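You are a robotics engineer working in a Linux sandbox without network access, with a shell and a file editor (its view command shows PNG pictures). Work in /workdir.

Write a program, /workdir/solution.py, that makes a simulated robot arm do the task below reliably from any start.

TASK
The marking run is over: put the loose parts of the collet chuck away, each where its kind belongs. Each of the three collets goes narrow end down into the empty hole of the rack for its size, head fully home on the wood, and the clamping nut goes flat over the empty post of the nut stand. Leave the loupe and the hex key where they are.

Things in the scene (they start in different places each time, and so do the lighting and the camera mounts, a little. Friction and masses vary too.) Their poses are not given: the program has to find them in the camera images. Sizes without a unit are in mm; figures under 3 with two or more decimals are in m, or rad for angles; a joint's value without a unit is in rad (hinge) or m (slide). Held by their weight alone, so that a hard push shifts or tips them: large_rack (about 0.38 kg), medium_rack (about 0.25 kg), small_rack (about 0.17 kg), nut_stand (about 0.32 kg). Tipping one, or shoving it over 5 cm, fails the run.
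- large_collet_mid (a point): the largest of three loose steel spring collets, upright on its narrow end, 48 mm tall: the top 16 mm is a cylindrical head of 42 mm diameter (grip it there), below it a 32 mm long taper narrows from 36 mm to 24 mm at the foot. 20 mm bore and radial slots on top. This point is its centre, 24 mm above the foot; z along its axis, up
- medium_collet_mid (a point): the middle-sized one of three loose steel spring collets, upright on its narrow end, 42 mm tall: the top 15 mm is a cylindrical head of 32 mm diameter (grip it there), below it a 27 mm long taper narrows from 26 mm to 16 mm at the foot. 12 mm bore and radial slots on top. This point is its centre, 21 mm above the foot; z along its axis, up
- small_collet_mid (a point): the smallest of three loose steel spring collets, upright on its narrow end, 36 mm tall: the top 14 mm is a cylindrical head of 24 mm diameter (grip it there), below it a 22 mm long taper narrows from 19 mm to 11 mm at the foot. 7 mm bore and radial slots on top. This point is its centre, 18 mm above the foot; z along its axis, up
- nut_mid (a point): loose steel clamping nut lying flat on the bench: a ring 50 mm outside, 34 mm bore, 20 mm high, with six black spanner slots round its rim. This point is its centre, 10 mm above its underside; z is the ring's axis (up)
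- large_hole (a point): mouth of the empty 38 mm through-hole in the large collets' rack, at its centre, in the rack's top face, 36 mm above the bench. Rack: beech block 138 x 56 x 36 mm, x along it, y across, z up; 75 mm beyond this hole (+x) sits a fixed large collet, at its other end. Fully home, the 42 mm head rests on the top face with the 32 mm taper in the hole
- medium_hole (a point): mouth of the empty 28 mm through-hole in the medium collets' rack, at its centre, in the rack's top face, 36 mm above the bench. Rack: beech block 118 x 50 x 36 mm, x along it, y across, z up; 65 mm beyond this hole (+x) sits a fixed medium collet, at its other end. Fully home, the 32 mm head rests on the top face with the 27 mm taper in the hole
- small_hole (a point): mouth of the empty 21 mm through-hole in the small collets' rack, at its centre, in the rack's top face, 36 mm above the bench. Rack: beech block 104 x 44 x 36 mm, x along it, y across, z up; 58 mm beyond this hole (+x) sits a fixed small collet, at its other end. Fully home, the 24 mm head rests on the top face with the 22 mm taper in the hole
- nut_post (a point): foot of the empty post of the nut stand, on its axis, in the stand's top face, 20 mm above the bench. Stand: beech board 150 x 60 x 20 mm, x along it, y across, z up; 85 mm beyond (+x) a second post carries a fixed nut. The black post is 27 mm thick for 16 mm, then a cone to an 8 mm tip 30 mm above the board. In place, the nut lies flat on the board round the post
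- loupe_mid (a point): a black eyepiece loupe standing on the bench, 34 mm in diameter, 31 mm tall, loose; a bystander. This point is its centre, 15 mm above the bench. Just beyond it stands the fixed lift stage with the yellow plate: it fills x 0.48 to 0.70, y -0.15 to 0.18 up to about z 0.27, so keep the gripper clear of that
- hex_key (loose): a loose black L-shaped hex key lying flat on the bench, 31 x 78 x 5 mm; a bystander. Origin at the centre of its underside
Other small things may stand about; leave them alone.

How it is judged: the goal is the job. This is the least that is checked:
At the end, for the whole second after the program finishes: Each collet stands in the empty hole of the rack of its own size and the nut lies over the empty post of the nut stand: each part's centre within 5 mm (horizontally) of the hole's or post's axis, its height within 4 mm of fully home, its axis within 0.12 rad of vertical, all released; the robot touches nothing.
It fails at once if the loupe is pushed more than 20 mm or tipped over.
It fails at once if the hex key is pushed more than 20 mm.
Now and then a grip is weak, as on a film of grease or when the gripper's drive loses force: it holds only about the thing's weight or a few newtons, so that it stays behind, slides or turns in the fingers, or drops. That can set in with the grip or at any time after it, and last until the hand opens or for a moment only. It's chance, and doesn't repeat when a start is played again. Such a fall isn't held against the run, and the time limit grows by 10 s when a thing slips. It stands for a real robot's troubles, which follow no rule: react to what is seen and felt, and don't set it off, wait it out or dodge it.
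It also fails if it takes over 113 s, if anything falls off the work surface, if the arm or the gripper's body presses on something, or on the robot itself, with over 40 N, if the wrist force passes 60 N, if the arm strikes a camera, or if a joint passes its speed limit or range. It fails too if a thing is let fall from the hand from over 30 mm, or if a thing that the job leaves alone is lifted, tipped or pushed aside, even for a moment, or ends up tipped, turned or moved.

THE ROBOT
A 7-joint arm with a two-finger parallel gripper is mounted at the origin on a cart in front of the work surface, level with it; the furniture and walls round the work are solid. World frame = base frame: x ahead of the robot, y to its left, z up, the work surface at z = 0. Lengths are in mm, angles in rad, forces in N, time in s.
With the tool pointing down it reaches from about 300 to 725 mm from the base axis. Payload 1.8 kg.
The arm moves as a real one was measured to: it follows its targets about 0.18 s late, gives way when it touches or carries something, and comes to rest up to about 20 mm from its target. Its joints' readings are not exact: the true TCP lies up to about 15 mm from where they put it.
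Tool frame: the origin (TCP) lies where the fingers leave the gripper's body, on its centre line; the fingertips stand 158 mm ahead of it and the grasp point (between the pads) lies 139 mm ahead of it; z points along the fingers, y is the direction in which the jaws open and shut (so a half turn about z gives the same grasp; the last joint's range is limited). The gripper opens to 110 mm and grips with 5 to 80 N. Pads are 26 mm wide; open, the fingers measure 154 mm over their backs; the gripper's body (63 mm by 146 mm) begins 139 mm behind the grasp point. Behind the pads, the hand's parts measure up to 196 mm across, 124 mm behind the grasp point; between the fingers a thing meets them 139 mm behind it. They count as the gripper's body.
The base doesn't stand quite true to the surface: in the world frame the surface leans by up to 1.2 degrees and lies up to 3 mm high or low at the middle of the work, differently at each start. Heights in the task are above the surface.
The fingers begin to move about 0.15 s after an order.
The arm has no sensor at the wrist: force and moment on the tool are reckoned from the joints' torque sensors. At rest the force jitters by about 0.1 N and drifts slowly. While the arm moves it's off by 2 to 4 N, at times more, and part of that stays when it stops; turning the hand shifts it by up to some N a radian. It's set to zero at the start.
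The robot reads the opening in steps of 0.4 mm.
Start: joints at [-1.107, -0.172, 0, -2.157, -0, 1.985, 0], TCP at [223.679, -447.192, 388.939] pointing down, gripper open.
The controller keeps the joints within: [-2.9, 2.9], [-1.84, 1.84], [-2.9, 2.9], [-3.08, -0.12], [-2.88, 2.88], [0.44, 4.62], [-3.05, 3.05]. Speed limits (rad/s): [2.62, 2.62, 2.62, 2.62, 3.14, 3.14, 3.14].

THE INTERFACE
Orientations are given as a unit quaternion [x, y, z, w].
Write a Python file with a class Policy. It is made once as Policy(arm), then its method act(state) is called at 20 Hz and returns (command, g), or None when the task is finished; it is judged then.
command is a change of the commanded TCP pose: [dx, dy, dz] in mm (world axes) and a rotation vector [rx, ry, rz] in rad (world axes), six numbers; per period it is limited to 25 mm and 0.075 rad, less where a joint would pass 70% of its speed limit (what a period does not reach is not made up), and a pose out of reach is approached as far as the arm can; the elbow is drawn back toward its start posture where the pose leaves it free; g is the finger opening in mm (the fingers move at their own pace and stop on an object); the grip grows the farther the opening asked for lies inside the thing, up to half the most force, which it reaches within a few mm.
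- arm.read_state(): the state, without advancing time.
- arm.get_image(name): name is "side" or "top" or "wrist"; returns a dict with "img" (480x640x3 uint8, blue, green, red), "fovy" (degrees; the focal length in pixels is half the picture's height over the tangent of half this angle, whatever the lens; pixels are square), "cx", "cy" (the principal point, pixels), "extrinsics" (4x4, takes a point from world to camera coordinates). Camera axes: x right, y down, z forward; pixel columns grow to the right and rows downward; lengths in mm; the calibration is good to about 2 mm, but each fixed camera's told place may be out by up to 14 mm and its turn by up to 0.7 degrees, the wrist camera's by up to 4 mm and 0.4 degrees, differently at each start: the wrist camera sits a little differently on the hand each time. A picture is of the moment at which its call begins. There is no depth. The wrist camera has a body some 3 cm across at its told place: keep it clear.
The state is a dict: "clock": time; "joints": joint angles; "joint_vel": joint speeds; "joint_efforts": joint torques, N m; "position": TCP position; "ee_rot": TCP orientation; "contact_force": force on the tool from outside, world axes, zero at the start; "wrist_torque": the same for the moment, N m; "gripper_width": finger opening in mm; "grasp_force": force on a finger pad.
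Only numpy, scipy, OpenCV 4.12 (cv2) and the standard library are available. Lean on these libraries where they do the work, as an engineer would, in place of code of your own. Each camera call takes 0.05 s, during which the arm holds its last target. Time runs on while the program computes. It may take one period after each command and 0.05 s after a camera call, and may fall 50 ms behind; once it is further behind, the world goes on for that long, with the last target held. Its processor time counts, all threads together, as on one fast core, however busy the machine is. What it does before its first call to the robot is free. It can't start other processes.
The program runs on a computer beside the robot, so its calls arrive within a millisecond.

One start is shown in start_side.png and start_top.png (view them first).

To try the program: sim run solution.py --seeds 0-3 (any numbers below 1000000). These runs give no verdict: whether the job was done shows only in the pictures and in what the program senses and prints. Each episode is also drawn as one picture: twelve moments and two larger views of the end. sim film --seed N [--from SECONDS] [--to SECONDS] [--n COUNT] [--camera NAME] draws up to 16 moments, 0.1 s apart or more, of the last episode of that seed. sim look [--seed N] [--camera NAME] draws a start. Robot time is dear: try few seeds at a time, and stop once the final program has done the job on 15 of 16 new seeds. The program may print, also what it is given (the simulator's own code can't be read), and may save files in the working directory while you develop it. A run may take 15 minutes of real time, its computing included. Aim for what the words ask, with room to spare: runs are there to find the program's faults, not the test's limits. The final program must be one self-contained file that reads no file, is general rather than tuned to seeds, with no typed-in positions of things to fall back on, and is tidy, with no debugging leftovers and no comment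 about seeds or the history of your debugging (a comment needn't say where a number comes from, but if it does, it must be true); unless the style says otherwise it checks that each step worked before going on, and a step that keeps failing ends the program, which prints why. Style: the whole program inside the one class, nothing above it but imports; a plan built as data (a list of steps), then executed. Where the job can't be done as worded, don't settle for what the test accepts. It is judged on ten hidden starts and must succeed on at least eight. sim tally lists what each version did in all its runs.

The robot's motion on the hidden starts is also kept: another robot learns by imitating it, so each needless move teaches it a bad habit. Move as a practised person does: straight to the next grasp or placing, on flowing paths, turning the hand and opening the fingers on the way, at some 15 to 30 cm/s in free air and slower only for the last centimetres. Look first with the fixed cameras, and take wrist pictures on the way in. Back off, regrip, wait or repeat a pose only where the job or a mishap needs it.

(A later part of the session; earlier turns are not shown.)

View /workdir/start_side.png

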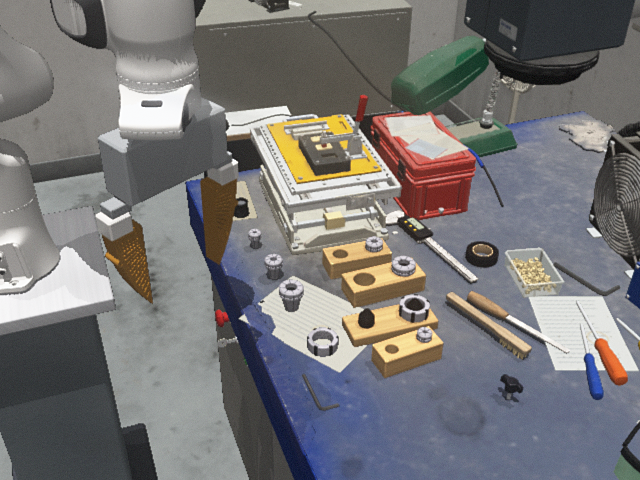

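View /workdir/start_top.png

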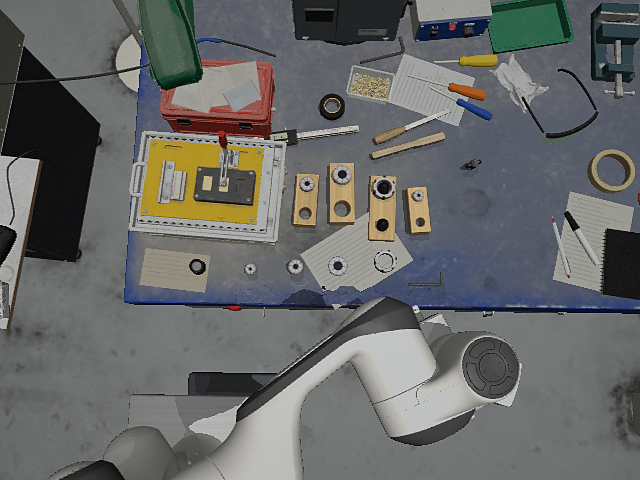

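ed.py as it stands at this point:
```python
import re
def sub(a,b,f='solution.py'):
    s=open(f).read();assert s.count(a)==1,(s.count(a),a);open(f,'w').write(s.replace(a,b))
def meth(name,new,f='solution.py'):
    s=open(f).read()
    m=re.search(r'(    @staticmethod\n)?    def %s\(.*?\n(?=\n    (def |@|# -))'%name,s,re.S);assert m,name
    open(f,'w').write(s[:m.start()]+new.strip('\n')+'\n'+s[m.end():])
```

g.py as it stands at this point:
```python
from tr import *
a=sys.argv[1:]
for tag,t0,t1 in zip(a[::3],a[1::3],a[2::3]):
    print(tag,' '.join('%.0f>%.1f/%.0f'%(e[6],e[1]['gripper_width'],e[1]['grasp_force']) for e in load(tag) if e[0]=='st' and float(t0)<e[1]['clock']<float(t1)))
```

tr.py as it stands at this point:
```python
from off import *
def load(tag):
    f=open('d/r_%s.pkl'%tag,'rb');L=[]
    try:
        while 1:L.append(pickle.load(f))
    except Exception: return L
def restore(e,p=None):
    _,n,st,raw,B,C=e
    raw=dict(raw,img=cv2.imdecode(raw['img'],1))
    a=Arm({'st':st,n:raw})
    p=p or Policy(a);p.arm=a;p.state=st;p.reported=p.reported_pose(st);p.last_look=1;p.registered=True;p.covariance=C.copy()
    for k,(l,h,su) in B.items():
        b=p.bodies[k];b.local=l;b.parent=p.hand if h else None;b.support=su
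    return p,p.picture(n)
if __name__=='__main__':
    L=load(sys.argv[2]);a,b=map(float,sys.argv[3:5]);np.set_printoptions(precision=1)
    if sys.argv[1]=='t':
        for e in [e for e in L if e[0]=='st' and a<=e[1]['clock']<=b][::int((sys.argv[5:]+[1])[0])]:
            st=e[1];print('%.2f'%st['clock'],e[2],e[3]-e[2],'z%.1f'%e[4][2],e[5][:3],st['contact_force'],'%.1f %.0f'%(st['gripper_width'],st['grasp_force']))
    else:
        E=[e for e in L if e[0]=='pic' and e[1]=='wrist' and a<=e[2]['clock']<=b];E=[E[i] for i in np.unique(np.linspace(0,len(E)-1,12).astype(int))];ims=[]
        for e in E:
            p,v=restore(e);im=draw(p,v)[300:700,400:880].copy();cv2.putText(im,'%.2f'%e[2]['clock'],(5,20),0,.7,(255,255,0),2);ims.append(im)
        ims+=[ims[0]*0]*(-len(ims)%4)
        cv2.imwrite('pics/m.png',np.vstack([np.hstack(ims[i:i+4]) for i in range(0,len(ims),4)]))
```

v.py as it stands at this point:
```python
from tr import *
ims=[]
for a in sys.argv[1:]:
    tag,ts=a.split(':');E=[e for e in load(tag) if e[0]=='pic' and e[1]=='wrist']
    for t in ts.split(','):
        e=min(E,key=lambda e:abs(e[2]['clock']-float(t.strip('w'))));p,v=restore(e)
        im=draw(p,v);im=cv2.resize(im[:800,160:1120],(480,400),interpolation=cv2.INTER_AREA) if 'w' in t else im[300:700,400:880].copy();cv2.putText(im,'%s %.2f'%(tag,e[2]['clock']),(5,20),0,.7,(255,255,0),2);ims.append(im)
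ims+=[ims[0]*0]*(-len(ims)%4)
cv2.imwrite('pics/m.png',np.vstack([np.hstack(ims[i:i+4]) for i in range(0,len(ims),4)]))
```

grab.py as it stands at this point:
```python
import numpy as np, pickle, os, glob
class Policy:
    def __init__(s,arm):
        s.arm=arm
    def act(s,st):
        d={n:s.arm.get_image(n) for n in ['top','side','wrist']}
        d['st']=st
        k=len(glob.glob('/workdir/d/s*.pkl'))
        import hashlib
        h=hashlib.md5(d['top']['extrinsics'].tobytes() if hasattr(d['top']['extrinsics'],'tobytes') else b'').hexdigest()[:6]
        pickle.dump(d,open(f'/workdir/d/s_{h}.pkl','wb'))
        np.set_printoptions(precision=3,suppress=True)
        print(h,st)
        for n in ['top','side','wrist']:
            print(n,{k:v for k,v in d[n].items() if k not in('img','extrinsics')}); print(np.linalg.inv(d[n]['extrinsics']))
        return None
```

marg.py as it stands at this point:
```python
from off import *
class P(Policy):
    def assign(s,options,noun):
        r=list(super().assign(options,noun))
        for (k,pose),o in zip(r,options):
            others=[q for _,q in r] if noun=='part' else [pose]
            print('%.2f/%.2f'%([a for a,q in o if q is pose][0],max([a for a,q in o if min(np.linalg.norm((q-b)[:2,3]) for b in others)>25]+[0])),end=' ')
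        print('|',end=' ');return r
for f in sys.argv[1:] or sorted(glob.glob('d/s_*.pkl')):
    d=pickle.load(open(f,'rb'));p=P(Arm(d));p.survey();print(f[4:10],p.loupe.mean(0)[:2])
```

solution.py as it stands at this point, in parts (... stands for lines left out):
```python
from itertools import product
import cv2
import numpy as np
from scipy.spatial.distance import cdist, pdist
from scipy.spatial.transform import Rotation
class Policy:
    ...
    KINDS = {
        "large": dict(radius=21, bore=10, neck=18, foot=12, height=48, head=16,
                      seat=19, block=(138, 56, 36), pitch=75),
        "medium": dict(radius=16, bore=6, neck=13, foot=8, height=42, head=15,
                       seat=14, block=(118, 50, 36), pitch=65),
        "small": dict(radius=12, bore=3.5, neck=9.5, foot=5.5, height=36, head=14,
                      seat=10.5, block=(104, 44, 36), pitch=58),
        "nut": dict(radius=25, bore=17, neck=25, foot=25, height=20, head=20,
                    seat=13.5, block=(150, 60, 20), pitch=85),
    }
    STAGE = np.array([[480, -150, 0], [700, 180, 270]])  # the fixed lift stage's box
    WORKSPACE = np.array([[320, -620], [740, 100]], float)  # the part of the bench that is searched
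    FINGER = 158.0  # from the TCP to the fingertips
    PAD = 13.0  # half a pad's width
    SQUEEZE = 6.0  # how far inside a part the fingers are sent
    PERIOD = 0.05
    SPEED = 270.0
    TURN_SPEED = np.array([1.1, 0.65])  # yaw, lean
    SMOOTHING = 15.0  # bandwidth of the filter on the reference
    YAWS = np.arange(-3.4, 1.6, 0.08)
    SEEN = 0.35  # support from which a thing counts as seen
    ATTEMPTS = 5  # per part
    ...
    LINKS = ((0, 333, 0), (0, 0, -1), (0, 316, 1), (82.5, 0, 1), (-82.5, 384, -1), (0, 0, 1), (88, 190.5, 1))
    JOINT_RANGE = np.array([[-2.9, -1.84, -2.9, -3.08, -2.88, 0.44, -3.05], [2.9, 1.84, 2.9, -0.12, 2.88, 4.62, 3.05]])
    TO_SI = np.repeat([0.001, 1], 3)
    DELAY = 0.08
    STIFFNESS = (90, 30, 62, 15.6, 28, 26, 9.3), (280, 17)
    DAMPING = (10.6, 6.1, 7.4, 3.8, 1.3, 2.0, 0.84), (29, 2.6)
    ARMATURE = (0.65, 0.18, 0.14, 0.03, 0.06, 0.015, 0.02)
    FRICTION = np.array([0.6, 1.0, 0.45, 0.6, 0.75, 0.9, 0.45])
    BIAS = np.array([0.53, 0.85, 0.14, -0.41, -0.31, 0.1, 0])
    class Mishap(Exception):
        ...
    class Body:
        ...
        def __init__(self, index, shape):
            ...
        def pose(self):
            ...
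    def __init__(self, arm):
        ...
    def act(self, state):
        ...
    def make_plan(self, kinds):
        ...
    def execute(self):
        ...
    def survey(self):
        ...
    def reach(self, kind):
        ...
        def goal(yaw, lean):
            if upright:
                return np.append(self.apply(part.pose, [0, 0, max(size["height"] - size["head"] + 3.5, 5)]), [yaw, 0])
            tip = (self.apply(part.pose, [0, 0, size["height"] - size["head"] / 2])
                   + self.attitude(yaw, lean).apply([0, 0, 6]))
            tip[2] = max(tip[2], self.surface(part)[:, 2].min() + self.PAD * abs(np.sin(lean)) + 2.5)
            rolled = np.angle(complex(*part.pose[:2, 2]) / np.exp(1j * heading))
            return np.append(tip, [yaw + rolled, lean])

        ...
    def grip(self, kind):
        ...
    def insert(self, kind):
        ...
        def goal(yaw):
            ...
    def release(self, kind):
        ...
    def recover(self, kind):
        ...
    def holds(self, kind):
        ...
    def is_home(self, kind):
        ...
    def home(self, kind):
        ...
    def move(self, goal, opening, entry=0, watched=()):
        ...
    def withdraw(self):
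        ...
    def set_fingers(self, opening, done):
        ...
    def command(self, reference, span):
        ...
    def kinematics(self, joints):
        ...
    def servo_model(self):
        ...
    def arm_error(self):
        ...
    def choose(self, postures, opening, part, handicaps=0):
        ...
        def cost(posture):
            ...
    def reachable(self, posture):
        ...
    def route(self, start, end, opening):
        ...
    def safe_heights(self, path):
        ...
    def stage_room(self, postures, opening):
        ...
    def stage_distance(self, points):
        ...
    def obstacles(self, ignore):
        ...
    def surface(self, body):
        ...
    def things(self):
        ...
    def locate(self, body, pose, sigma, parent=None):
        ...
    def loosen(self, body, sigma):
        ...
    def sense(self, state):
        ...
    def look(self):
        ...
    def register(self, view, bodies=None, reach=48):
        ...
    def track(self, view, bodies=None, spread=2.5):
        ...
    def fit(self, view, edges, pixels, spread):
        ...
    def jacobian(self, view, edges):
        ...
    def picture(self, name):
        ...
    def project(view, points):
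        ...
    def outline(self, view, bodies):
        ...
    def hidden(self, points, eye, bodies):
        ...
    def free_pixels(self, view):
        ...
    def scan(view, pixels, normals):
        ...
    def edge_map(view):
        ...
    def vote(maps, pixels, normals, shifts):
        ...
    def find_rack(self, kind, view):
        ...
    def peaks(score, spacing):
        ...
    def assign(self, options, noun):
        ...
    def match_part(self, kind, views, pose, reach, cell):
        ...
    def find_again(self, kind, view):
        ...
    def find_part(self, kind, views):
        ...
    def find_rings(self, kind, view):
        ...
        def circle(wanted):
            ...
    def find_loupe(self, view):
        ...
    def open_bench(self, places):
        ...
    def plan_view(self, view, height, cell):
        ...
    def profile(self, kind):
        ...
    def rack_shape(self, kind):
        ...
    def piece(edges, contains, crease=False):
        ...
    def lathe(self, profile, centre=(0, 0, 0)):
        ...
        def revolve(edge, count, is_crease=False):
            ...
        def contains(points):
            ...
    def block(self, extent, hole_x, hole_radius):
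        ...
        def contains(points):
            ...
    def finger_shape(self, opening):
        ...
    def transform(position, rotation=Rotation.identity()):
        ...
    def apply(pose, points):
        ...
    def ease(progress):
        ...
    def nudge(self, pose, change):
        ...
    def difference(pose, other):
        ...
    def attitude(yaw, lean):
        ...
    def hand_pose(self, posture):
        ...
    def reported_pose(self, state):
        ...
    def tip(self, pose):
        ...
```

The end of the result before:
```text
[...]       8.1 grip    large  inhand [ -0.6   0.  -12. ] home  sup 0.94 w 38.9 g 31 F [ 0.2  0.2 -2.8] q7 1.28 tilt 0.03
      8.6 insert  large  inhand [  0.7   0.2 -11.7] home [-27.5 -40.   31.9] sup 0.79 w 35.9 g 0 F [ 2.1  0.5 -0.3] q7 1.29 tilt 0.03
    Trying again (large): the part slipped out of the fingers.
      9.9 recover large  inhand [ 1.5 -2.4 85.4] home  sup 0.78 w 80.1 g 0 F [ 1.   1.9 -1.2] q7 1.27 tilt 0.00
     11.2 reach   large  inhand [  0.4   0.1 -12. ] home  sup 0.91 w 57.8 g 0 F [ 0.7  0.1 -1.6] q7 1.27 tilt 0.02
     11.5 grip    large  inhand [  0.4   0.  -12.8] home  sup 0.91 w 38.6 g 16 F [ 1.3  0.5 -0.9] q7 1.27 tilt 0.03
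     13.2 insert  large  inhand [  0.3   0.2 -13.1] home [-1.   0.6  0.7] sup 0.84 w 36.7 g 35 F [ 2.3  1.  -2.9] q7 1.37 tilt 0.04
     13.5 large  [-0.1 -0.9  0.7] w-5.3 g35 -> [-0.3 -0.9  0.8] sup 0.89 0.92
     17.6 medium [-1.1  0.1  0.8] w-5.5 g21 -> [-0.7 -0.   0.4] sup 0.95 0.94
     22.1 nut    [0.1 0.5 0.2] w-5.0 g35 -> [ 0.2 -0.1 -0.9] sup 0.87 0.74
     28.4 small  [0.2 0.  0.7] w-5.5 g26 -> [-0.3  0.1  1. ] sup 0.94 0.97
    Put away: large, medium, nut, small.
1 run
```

```bash
cd /workdir; export OPENBLAS_NUM_THREADS=1; cat > e11.py <<'E'
from ed import *
meth('reachable','''
    def reachable(self, posture):
        """Whether the arm keeps clear of joint limits and singularities on the way to a posture."""
        joints, (low, high) = np.array(self.state["joints"]), self.JOINT_RANGE
        count = 4 + int(np.linalg.norm((posture - self.reference)[3:]) / 0.2)
        margins = []
        for waypoint in np.linspace(self.reference, posture, count):
            pose, jacobian, _ = self.kinematics(joints)
            joints += np.linalg.pinv(jacobian) @ (self.difference(self.hand_pose(waypoint), pose) * self.TO_SI)
            margins.append(min(*(joints - low), *(high - joints), 1.3 * np.linalg.norm(jacobian, -2)))
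        return min(margins) > 0.06 and margins[-1] > 0.12
''')
E
python3 e11.py; python3 g.py f19bf8 7.9 8.7 f19bf8 11.3 12.5 9db802 22.4 26; python3 tr.py t f19bf8 7.9 8.7;  python3 v.py f19bf8:7.7,8.15,8.45,11.6
```

View /workdir/pics/m.png

```text
f19bf8 36>49.1/0 36>43.5/0 36>38.9/31 36>38.6/40 36>38.6/40 36>38.6/40 36>37.8/19 36>38.6/14 36>36.7/4 36>36.3/0 36>35.9/0 58>35.9/0 58>35.9/0 58>35.9/0
f19bf8 36>57.8/0 36>54.4/0 36>49.1/0 36>43.5/0 36>38.6/16 36>37.4/29 36>37.0/33 36>36.7/34 36>36.7/34 36>36.7/35 36>36.7/35 36>36.7/35 36>36.7/35 36>36.7/35 36>36.7/35 36>36.7/35 36>36.7/35 36>36.7/35 36>36.7/35 36>36.7/35 36>36.7/35
9db802 26>26.8/30 26>26.8/30 26>26.8/30 26>26.8/30 26>26.8/30 26>26.8/30 26>26.8/30 26>26.8/30 26>26.8/30 26>26.8/30 26>26.8/30 26>26.8/30 26>26.8/30 26>26.8/30 26>26.8/30 26>26.8/30 26>26.8/30 26>26.8/30 26>26.8/30 26>26.8/30 26>26.8/30 26>26.8/30 26>26.8/30 26>26.8/30 26>26.8/30 26>26.8/30 26>26.8/30 26>26.8/30 26>26.8/30 26>26.8/30 26>26.8/30 26>26.8/30 26>26.8/30 26>26.8/30 26>26.8/30 26>26.8/30 26>26.8/30 26>26.8/30 26>26.8/30 26>28.7/10 26>27.6/7 26>28.4/7 26>28.7/7 26>29.1/7 26>29.1/7 26>29.1/7 26>29.1/7 26>29.1/7 26>29.1/7 26>29.1/7 26>29.1/7 32>29.1/7 38>29.1/7 44>29.1/7 44>29.1/7 44>31.0/1 44>35.5/0 44>42.7/0 44>43.5/0
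7.90 [ 526.8 -255.7   38.1] [ 0.2  0.1 -0.6] z33.3 [ 0.3 -0.4  0.2] [ 1.2 -0.3 -1.5] 54.4 0
7.95 [ 526.8 -255.6   38.1] [ 0.2 -0.2 -0.3] z33.6 [ 0.2 -0.4  0.2] [ 0.3 -0.1 -1.5] 49.1 0
8.00 [ 526.8 -255.6   38.1] [ 0.2 -0.5 -0. ] z33.8 [ 0.2 -0.4  0.2] [ 0.2 -0.2 -2. ] 43.5 0
8.05 [ 526.8 -255.6   38.2] [ 0.2 -0.7 -0. ] z33.9 [ 0.2 -0.3  0.2] [ 0.2  0.2 -2.8] 38.9 31
8.10 [ 526.8 -255.6   38.8] [ 0.2 -0.7 -0.7] z33.9 [ 0.2 -0.3  0.2] [-0.1  0.2 -2.2] 38.6 40
8.15 [ 526.8 -255.6   40.7] [ 0.2 -0.6 -2.6] z33.9 [ 0.2 -0.3  0.2] [-0.3  0.2 -2. ] 38.6 40
8.20 [ 526.8 -255.6   44.4] [ 0.2 -0.6 -6.2] z34.0 [ 0.2 -0.2  0.2] [ 0.1  0.2 -4.4] 38.6 40
8.25 [ 526.8 -255.6   50. ] [  0.4  -0.6 -11.3] z34.5 [ 0.2 -0.2  0.2] [ 0.1 -0.2 -4.4] 37.8 19
8.30 [ 527.8 -254.2   67.4] [ -0.7  -2.  -26.9] z36.3 [ 0.2 -0.2  0.3] [ 0.   0.6 -4.3] 38.6 14
8.40 [ 528.9 -252.8   74.3] [ -1.8  -3.8 -24.1] z44.7 [ 0.2 -0.2  0.3] [ 0.9  0.3 -5.7] 36.7 4
8.45 [ 531. -250.   80.] [ -3.2  -6.5 -21.2] z53.3 [ 0.2 -0.1  0.4] [ 1.  -0.1 -4. ] 36.3 0
8.50 [ 534.1 -245.8   84. ] [ -5.  -10.1 -15.5] z63.0 [ 0.1 -0.1  0.4] [ 2.   0.4 -1.7] 35.9 0
8.55 [ 537.  -241.8   86.7] [ -6.3 -12.4  -9.1] z72.2 [ 0.1 -0.   0.4] [ 2.1  0.5 -0.3] 35.9 0
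8.60 [ 539.  -239.1   89. ] [ -6.  -11.8  -3.8] z79.6 [0.1 0.1 0.3] [-0.3  0.4 -0.6] 35.9 0
8.65 [ 540.3 -237.3   91.8] [-4.2 -8.8 -1.3] z84.9 [0.  0.2 0. ] [0.2 1.8 0.2] 35.9 0
8.70 [ 541.  -236.3   96. ] [-1.9 -5.  -2.4] z88.1 [-0.   0.2 -0.2] [ 1.3 -0.1 -0.3] 35.9 0
```

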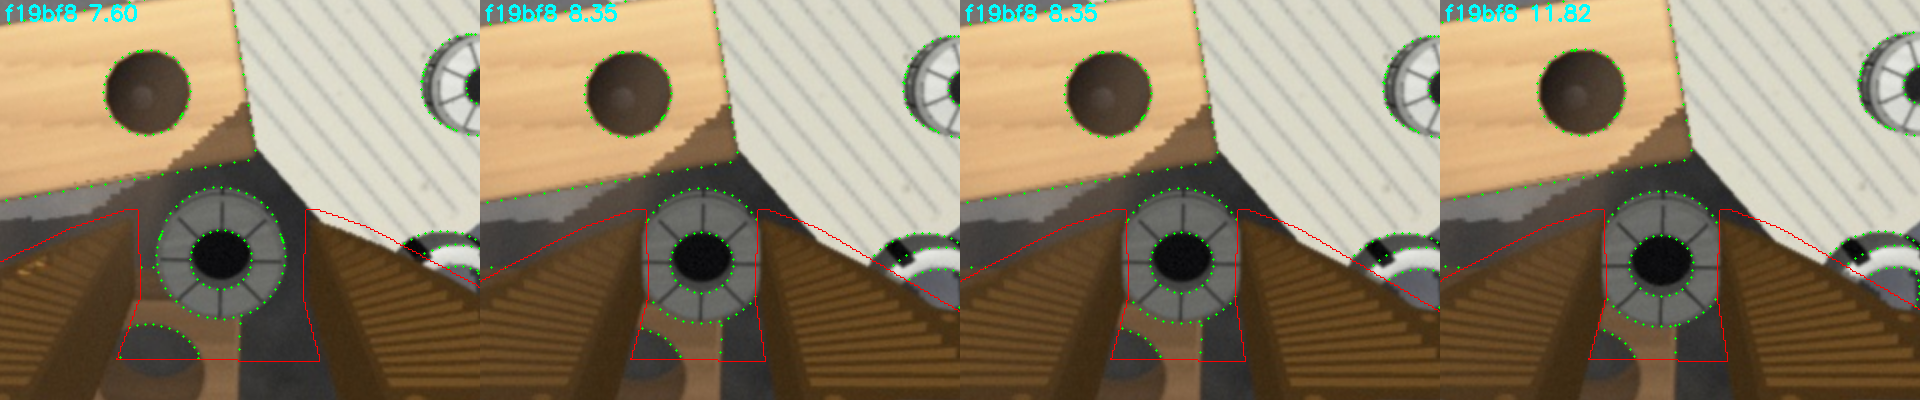

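```bash
cd /workdir; export OPENBLAS_NUM_THREADS=1; sed 's/size\["head"\] + 3.5, 5)/size["head"] + self.CL, 5)/' solution.py > exp.py; cat >> exp.py <<'E'
Base=Policy
class Policy(Base):
    def execute(s):
        s.survey()
        for k in ('large','medium','small'):
            for s.CL,s.SQUEEZE in product((3.5,1.5,-2),(3.3,6,12)):
                try:
                    yield from s.reach(k)
                    home=s.parts[k].pose.copy()
                    yield from s.grip(k)
                except s.Mishap as e: print(k,e);s.opening=70;s.parts[k].local=s.parts[k].parent=None;yield from s.withdraw();break
                o=s.reference.copy();W=[]
                for z in np.r_[s.ease(np.arange(1,9)/5),1-s.ease(np.arange(1,15)/7)]:
                    yield s.command(o+[0,0,18*z,0,0],.05);W.append((s.state['gripper_width']-2*s.KINDS[k]['radius'],s.state['grasp_force']))
                W=np.array(W[:15]);print(k,s.CL,s.SQUEEZE,'w %.1f..%.1f g %.0f..%.0f'%(W[:,0].min(),W[:,0].max(),W[:,1].min(),W[:,1].max()))
                w=2*s.KINDS[k]['radius']+16
                yield from s.set_fingers(w,lambda:s.state['gripper_width']>w-6)
                s.locate(s.parts[k],home,[2,2,0,0,0,0])
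E
sim run exp.py --seeds 13-14 > /tmp/o; grep -E "^    " /tmp/o | pr -2 -t -w 130; grep ^seed /tmp/o
```

```text
    large 3.5 3.3 w -2.7..-2.7 g 18..19				     small -2 12 w -6.6..-6.6 g 40..40
    large 3.5 6 w -4.2..-4.2 g 40..40				     large 3.5 3.3 w -2.7..-2.7 g 18..19
    large 3.5 12 w -3.4..-3.4 g 40..40				     large 3.5 6 w -3.8..-3.8 g 40..40
    large 1.5 3.3 w -2.7..-2.7 g 20..22				     large 3.5 12 w -3.4..-3.4 g 40..40
    large 1.5 6 w -3.8..-3.8 g 40..40				     large 1.5 3.3 w -2.7..-2.7 g 20..21
    large 1.5 12 w -3.4..-3.4 g 40..40				     large 1.5 6 w -6.1..-3.8 g 0..40
    large -2 3.3 w -2.7..-2.7 g 21..22				     large the hand cannot line up on what it sees
    large -2 6 w -5.3..-3.4 g 24..40				     medium 3.5 3.3 w -2.9..-2.9 g 10..11
    large -2 12 w -5.3..-5.3 g 40..40				     medium 3.5 6 w -5.5..-4.8 g 22..26
    medium 3.5 3.3 w -3.3..-2.9 g 9..9				     medium 3.5 12 w -6.3..-6.3 g 40..40
    medium 3.5 6 w -5.5..-4.8 g 16..19				     medium 1.5 3.3 w -2.9..-2.9 g 10..11
    medium 3.5 12 w -6.3..-6.3 g 40..40				     medium 1.5 6 w -5.2..-4.8 g 23..28
    medium 1.5 3.3 w -3.3..-3.3 g 7..7				     medium 1.5 12 w -5.9..-5.9 g 40..40
    medium 1.5 6 w -5.2..-4.8 g 27..31				     medium -2 3.3 w -2.9..-2.9 g 10..11
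    medium 1.5 12 w -7.8..-7.8 g 40..40				     medium -2 6 w -5.2..-4.8 g 26..31
    medium -2 3.3 w -2.9..-2.9 g 10..11				     medium -2 12 w -5.9..-5.9 g 40..40
    medium -2 6 w -5.5..-4.8 g 23..28				     small 3.5 3.3 w -3.2..-3.2 g 7..7
    medium -2 12 w -5.9..-5.9 g 40..40				     small 3.5 6 w -5.5..-5.5 g 17..18
    small 3.5 3.3 w -3.2..-3.2 g 9..9				     small 3.5 12 w -7.7..-7.7 g 40..40
    small 3.5 6 w -5.5..-4.7 g 18..22				     small 1.5 3.3 w -3.2..-3.2 g 9..9
    small 3.5 12 w -7.0..-7.0 g 40..40				     small 1.5 6 w -5.5..-4.7 g 18..21
    small 1.5 3.3 w -3.2..-3.2 g 9..9				     small 1.5 12 w -7.4..-7.0 g 40..40
    small 1.5 6 w -5.5..-4.7 g 19..23				     small -2 3.3 w -3.2..-3.2 g 9..9
    small 1.5 12 w -7.0..-6.6 g 40..40				     small -2 6 w -5.5..-4.7 g 21..26
    small -2 3.3 w -3.2..-3.2 g 9..9				     small -2 12 w -6.6..-6.6 g 40..40
    small -2 6 w -5.5..-4.7 g 22..26
seed 13: ran (70.64 s, 0.69 s of it while the program computed)
seed 14: ran (63.69 s, 0.34 s of it while the program computed)
seed 13 drawn, picture: /workdir/pics/film_64_13.png
seed 14 drawn, picture: /workdir/pics/film_64_14.png
```

```bash
cd /workdir; sed -i 's/SQUEEZE = 6.0/SQUEEZE = 14.0/' solution.py; sim run solution.py --seeds 100-115 > final.log; grep -v -E "printed:|drawn" final.log | sed 's/(forces smoothed.*limit)//; s/of it while the program computed/cpu/'; cat > end.py <<'E'
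import re,cv2,numpy as np
F=re.findall(r'seed (\d+) drawn, picture: (\S+)',open('final.log').read());ims=[]
for s,f in F:
    im=cv2.imread(f);a=np.hstack([cv2.resize(im[675:1015,0:600],(529,300),interpolation=cv2.INTER_AREA),cv2.resize(im[790:990,730:1050],(480,300),interpolation=cv2.INTER_CUBIC)]);cv2.putText(a,s,(60,25),0,.8,(255,255,0),2);ims.append(a)
for n in(0,8):cv2.imwrite('pics/end%d.png'%n,np.vstack([np.hstack(ims[i:i+2]) for i in range(n,n+8,2)]))
E
python3 end.py
```

View /workdir/pics/end0.png

View /workdir/pics/end8.png

```text
seed 100: ran (27.36 s, 0.81 s cpu)
  peaks : {'wrist_N': 4.49, 'joint_speed': 0.52}
    Trying again (small): the part slipped out of the fingers.
    Put away: medium, nut, large, small.
seed 101: ran (26.4 s, 0.5 s cpu)
  peaks : {'wrist_N': 3.86, 'joint_speed': 0.46}
    Trying again (nut): the part slipped out of the fingers.
    Put away: large, medium, nut, small.
seed 102: ran (22.81 s, 0.51 s cpu)
  peaks : {'wrist_N': 6.94, 'joint_speed': 0.44}
    Put away: medium, large, small, nut.
seed 103: ran (22.35 s, 0.45 s cpu)
  peaks : {'wrist_N': 3.73, 'joint_speed': 0.48}
    Put away: nut, large, medium, small.
seed 104: ran (22.42 s, 0.38 s cpu)
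  peaks : {'wrist_N': 4.37, 'joint_speed': 0.47}
    Put away: medium, nut, large, small.
seed 105: ran (23.37 s, 0.47 s cpu)
  peaks : {'wrist_N': 4.07, 'joint_speed': 0.47}
    Put away: medium, small, nut, large.
seed 106: ran (23.03 s, 0.63 s cpu)
  peaks : {'wrist_N': 5.88, 'joint_speed': 0.5}
    Put away: medium, nut, small, large.
seed 107: ran (22.31 s, 0.31 s cpu)
  peaks : {'wrist_N': 4.13, 'joint_speed': 0.47}
    Put away: large, medium, small, nut.
seed 108: ran (23.75 s, 0.75 s cpu)
  peaks : {'wrist_N': 6.92, 'joint_speed': 0.45}
    Put away: medium, small, large, nut.
seed 109: ran (23.61 s, 0.51 s cpu)
  peaks : {'wrist_N': 6.86, 'joint_speed': 0.44}
    Put away: nut, small, medium, large.
seed 110: ran (23.59 s, 0.29 s cpu)
  peaks : {'wrist_N': 5.21, 'joint_speed': 0.52}
    Put away: nut, medium, small, large.
seed 111: ran (23.16 s, 0.41 s cpu)
  peaks : {'wrist_N': 6.55, 'joint_speed': 0.52}
    Trying again (nut): the hand cannot line up on what it sees.
    Trying again (nut): there is no way round the stage.
    Trying again (nut): there is no way round the stage.
    Trying again (nut): there is no way round the stage.
    Giving up (nut): there is no way round the stage.
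    Put away: large, medium, small.
seed 112: ran (22.91 s, 0.36 s cpu)
  peaks : {'wrist_N': 4.69, 'joint_speed': 0.48}
    Put away: large, small, nut, medium.
seed 113: ran (26.32 s, 0.97 s cpu)
  peaks : {'wrist_N': 3.82, 'joint_speed': 0.49}
    Trying again (medium): the part slipped out of the fingers.
    Put away: nut, large, medium, small.
seed 114: ran (22.83 s, 0.43 s cpu)
  peaks : {'wrist_N': 4.35, 'joint_speed': 0.52}
    Put away: large, small, nut, medium.
seed 115: ran (23.39 s, 0.44 s cpu)
  peaks : {'wrist_N': 6.12, 'joint_speed': 0.49}
    Put away: nut, medium, small, large.
16 run
```

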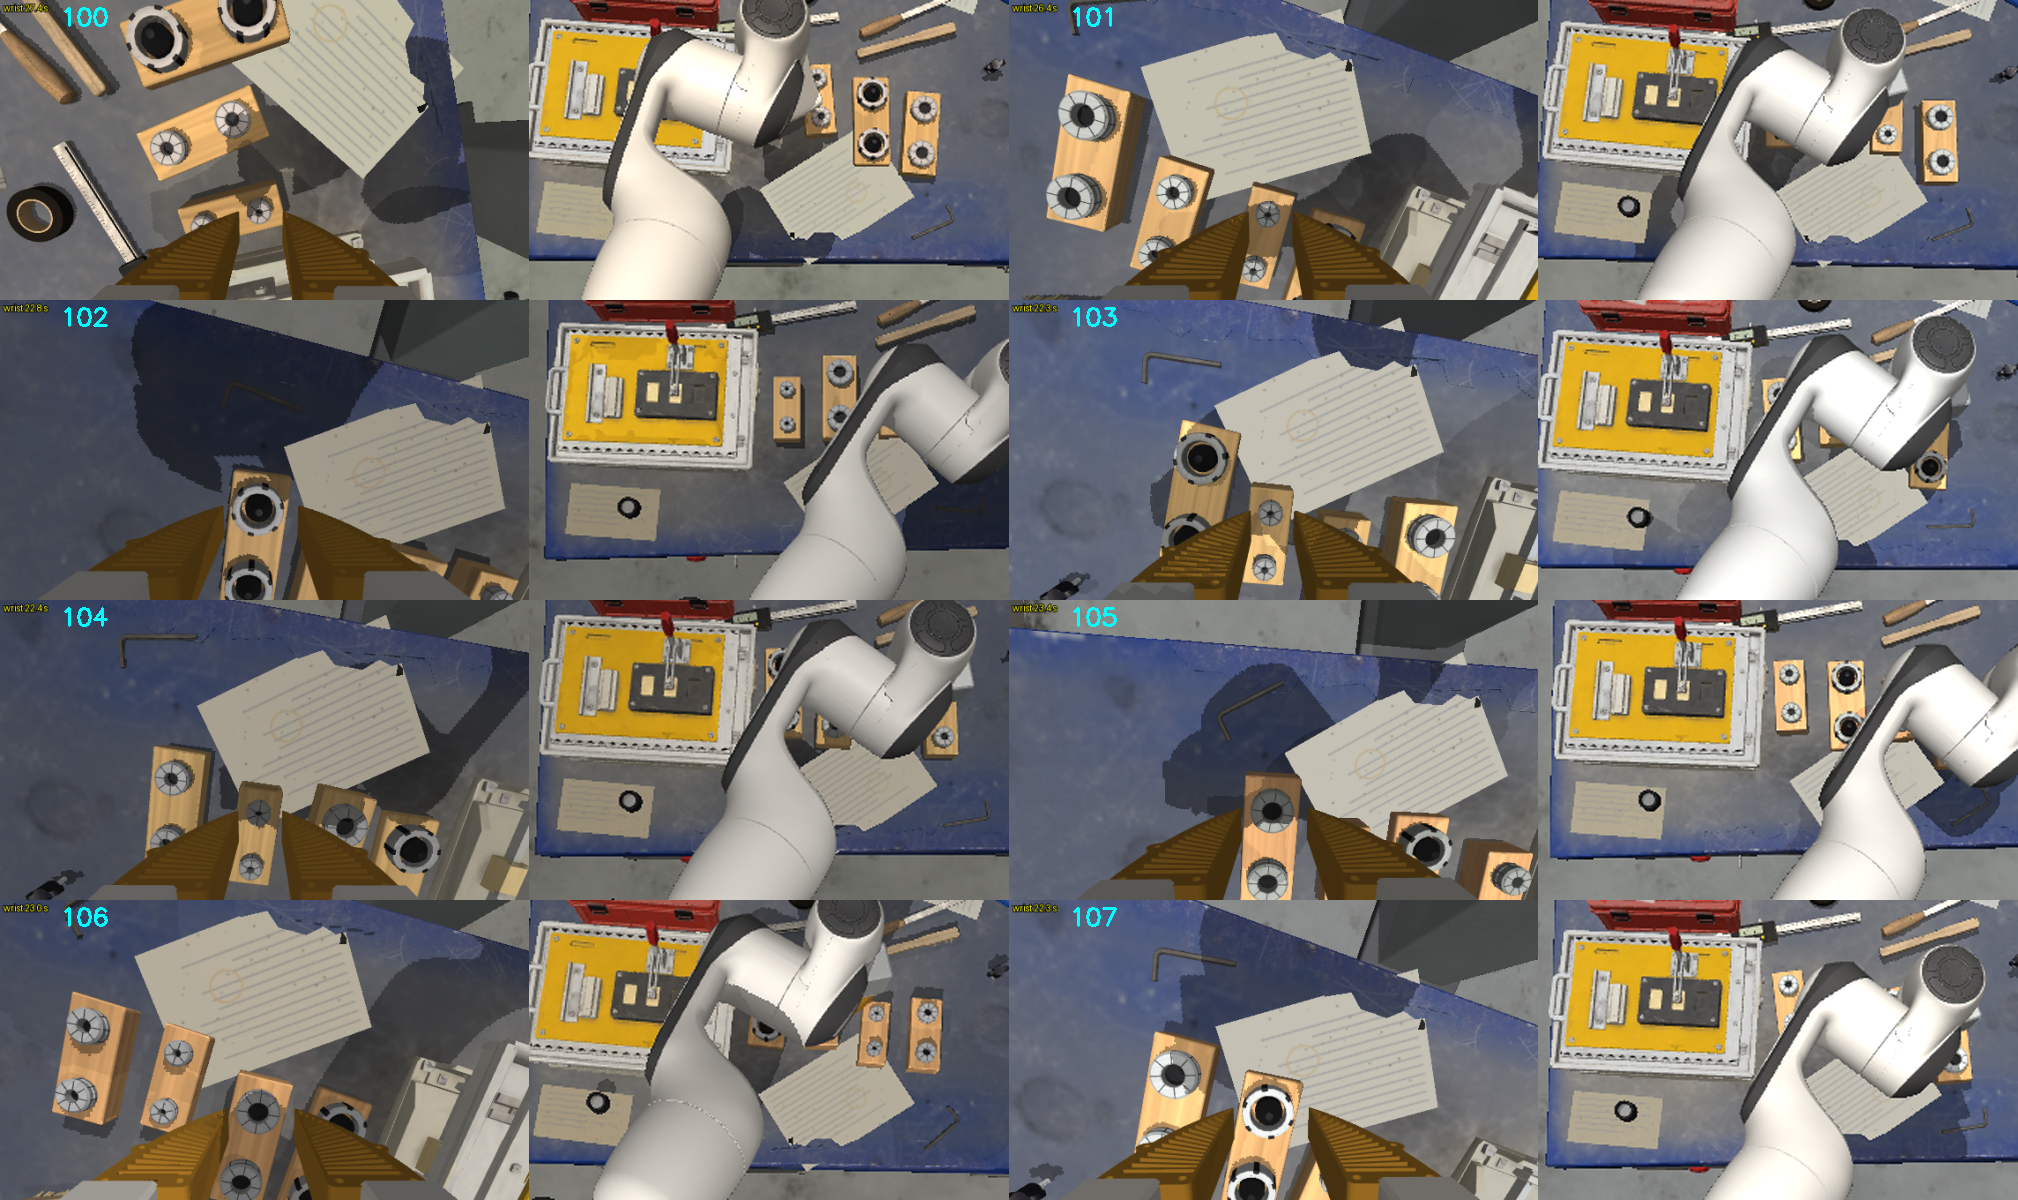

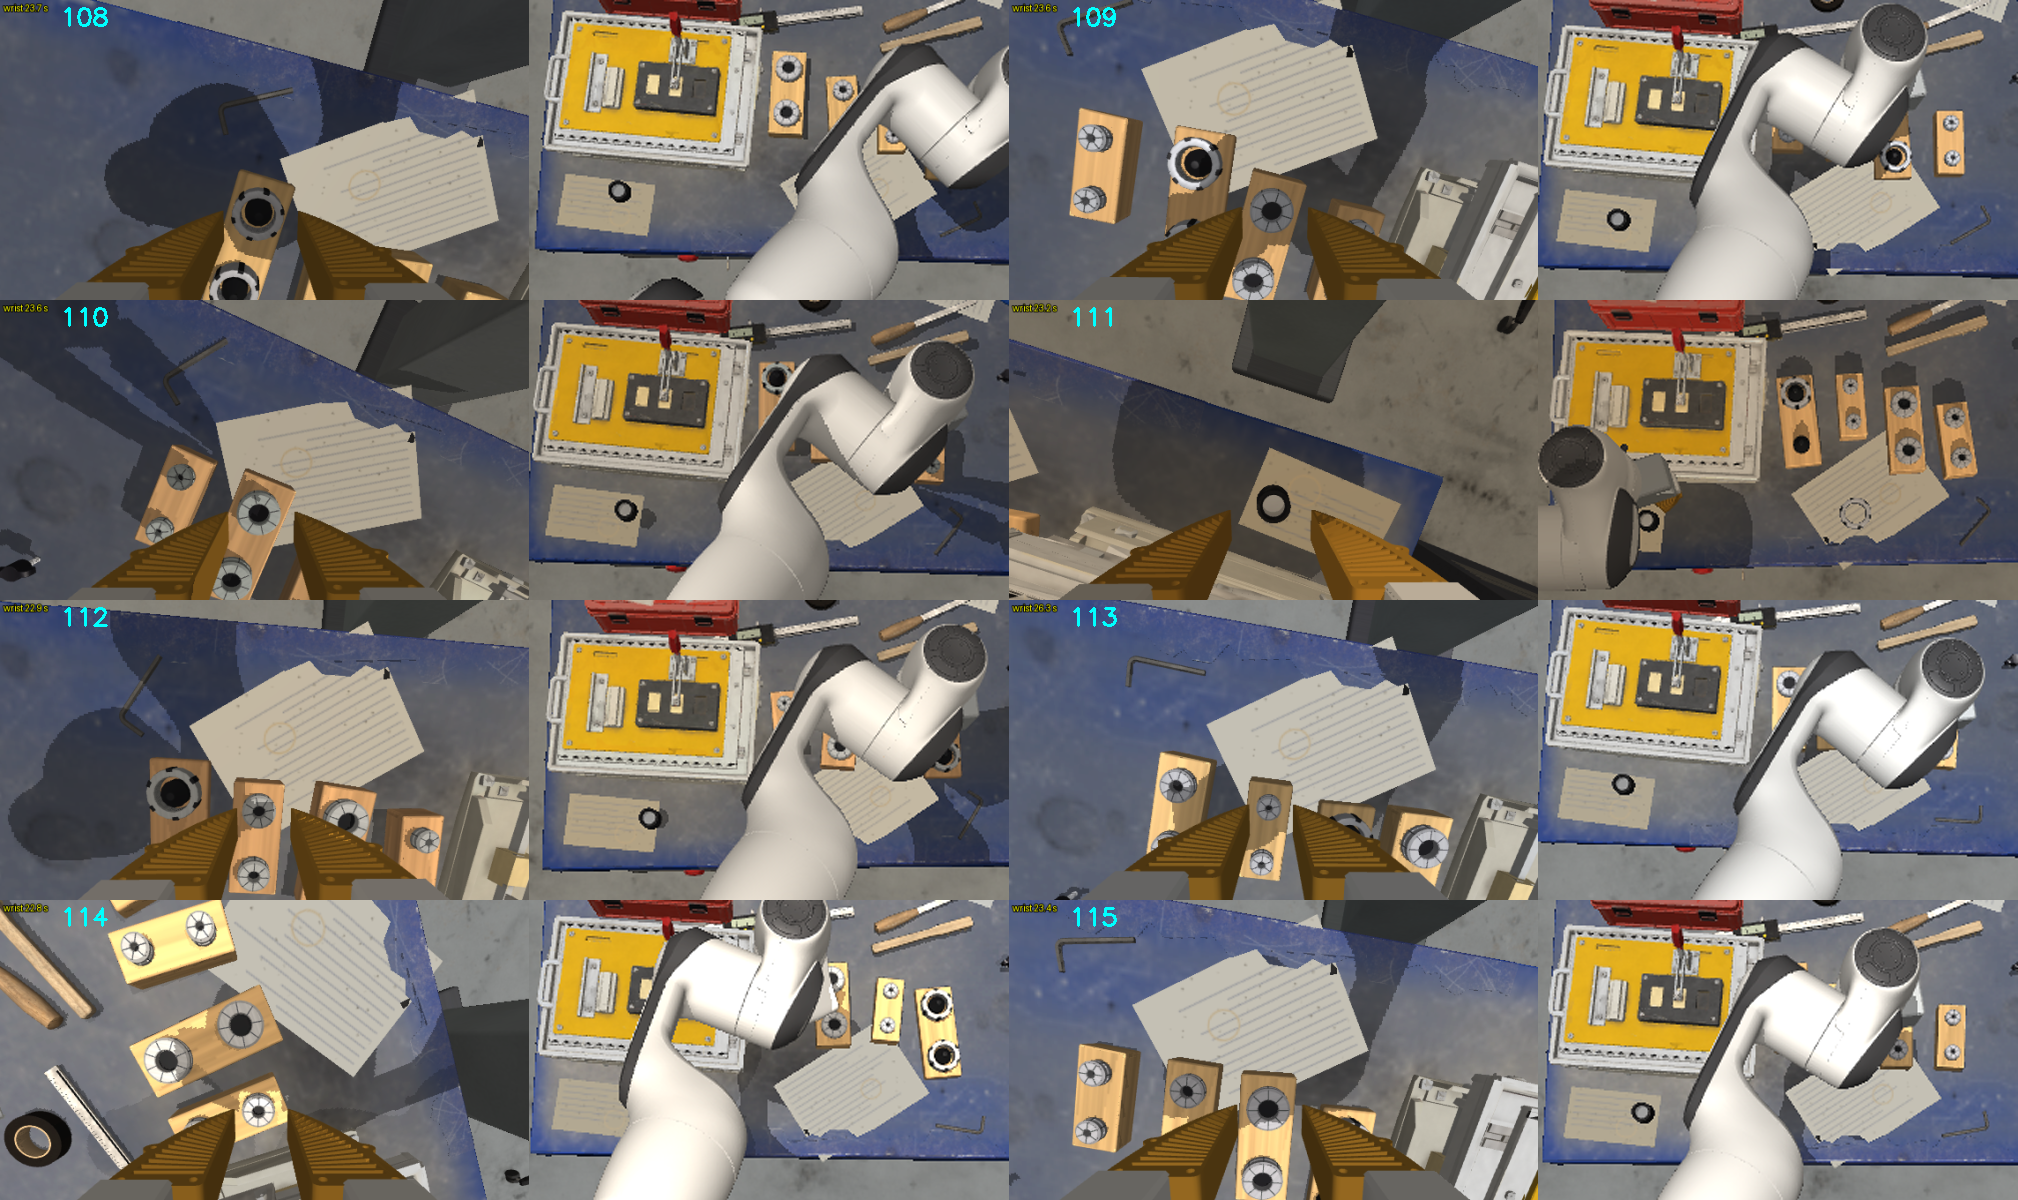

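```bash
cd /workdir; export OPENBLAS_NUM_THREADS=1; sim film --seed 100 --from 17.8 --to 21.4 --n 16 --camera wrist; sim film --seed 101 --from 12 --to 15 --n 16 --camera wrist; sim film --seed 113 --from 12 --to 15 --n 16 --camera wrist; python3 -c "
import cv2,glob,numpy as np
a=[cv2.imread(glob.glob('pics/part_*_%d.png'%s)[-1]) for s in(100,101,113)];a=[cv2.resize(i,(1000,750),interpolation=3) for i in a];cv2.imwrite('pics/m.png',np.vstack([np.hstack(a[:2]),np.hstack([a[2],a[2]*0])]))"
sim run grab.py --seeds 111 | grep clock | cut -c1-12; python3 marg.py $(ls -t d/s_*|head -1)
```

View /workdir/pics/m.png

```text
picture: /workdir/pics/part_1_100.png
picture: /workdir/pics/part_2_101.png
picture: /workdir/pics/part_3_113.png
    c40e26 {
0.71/0.55 0.68/0.64 0.71/0.38 0.82/0.70 | 0.45/0.00 0.63/0.00 0.69/0.11 0.32/0.30 | c40e26 [430.  26.]
```

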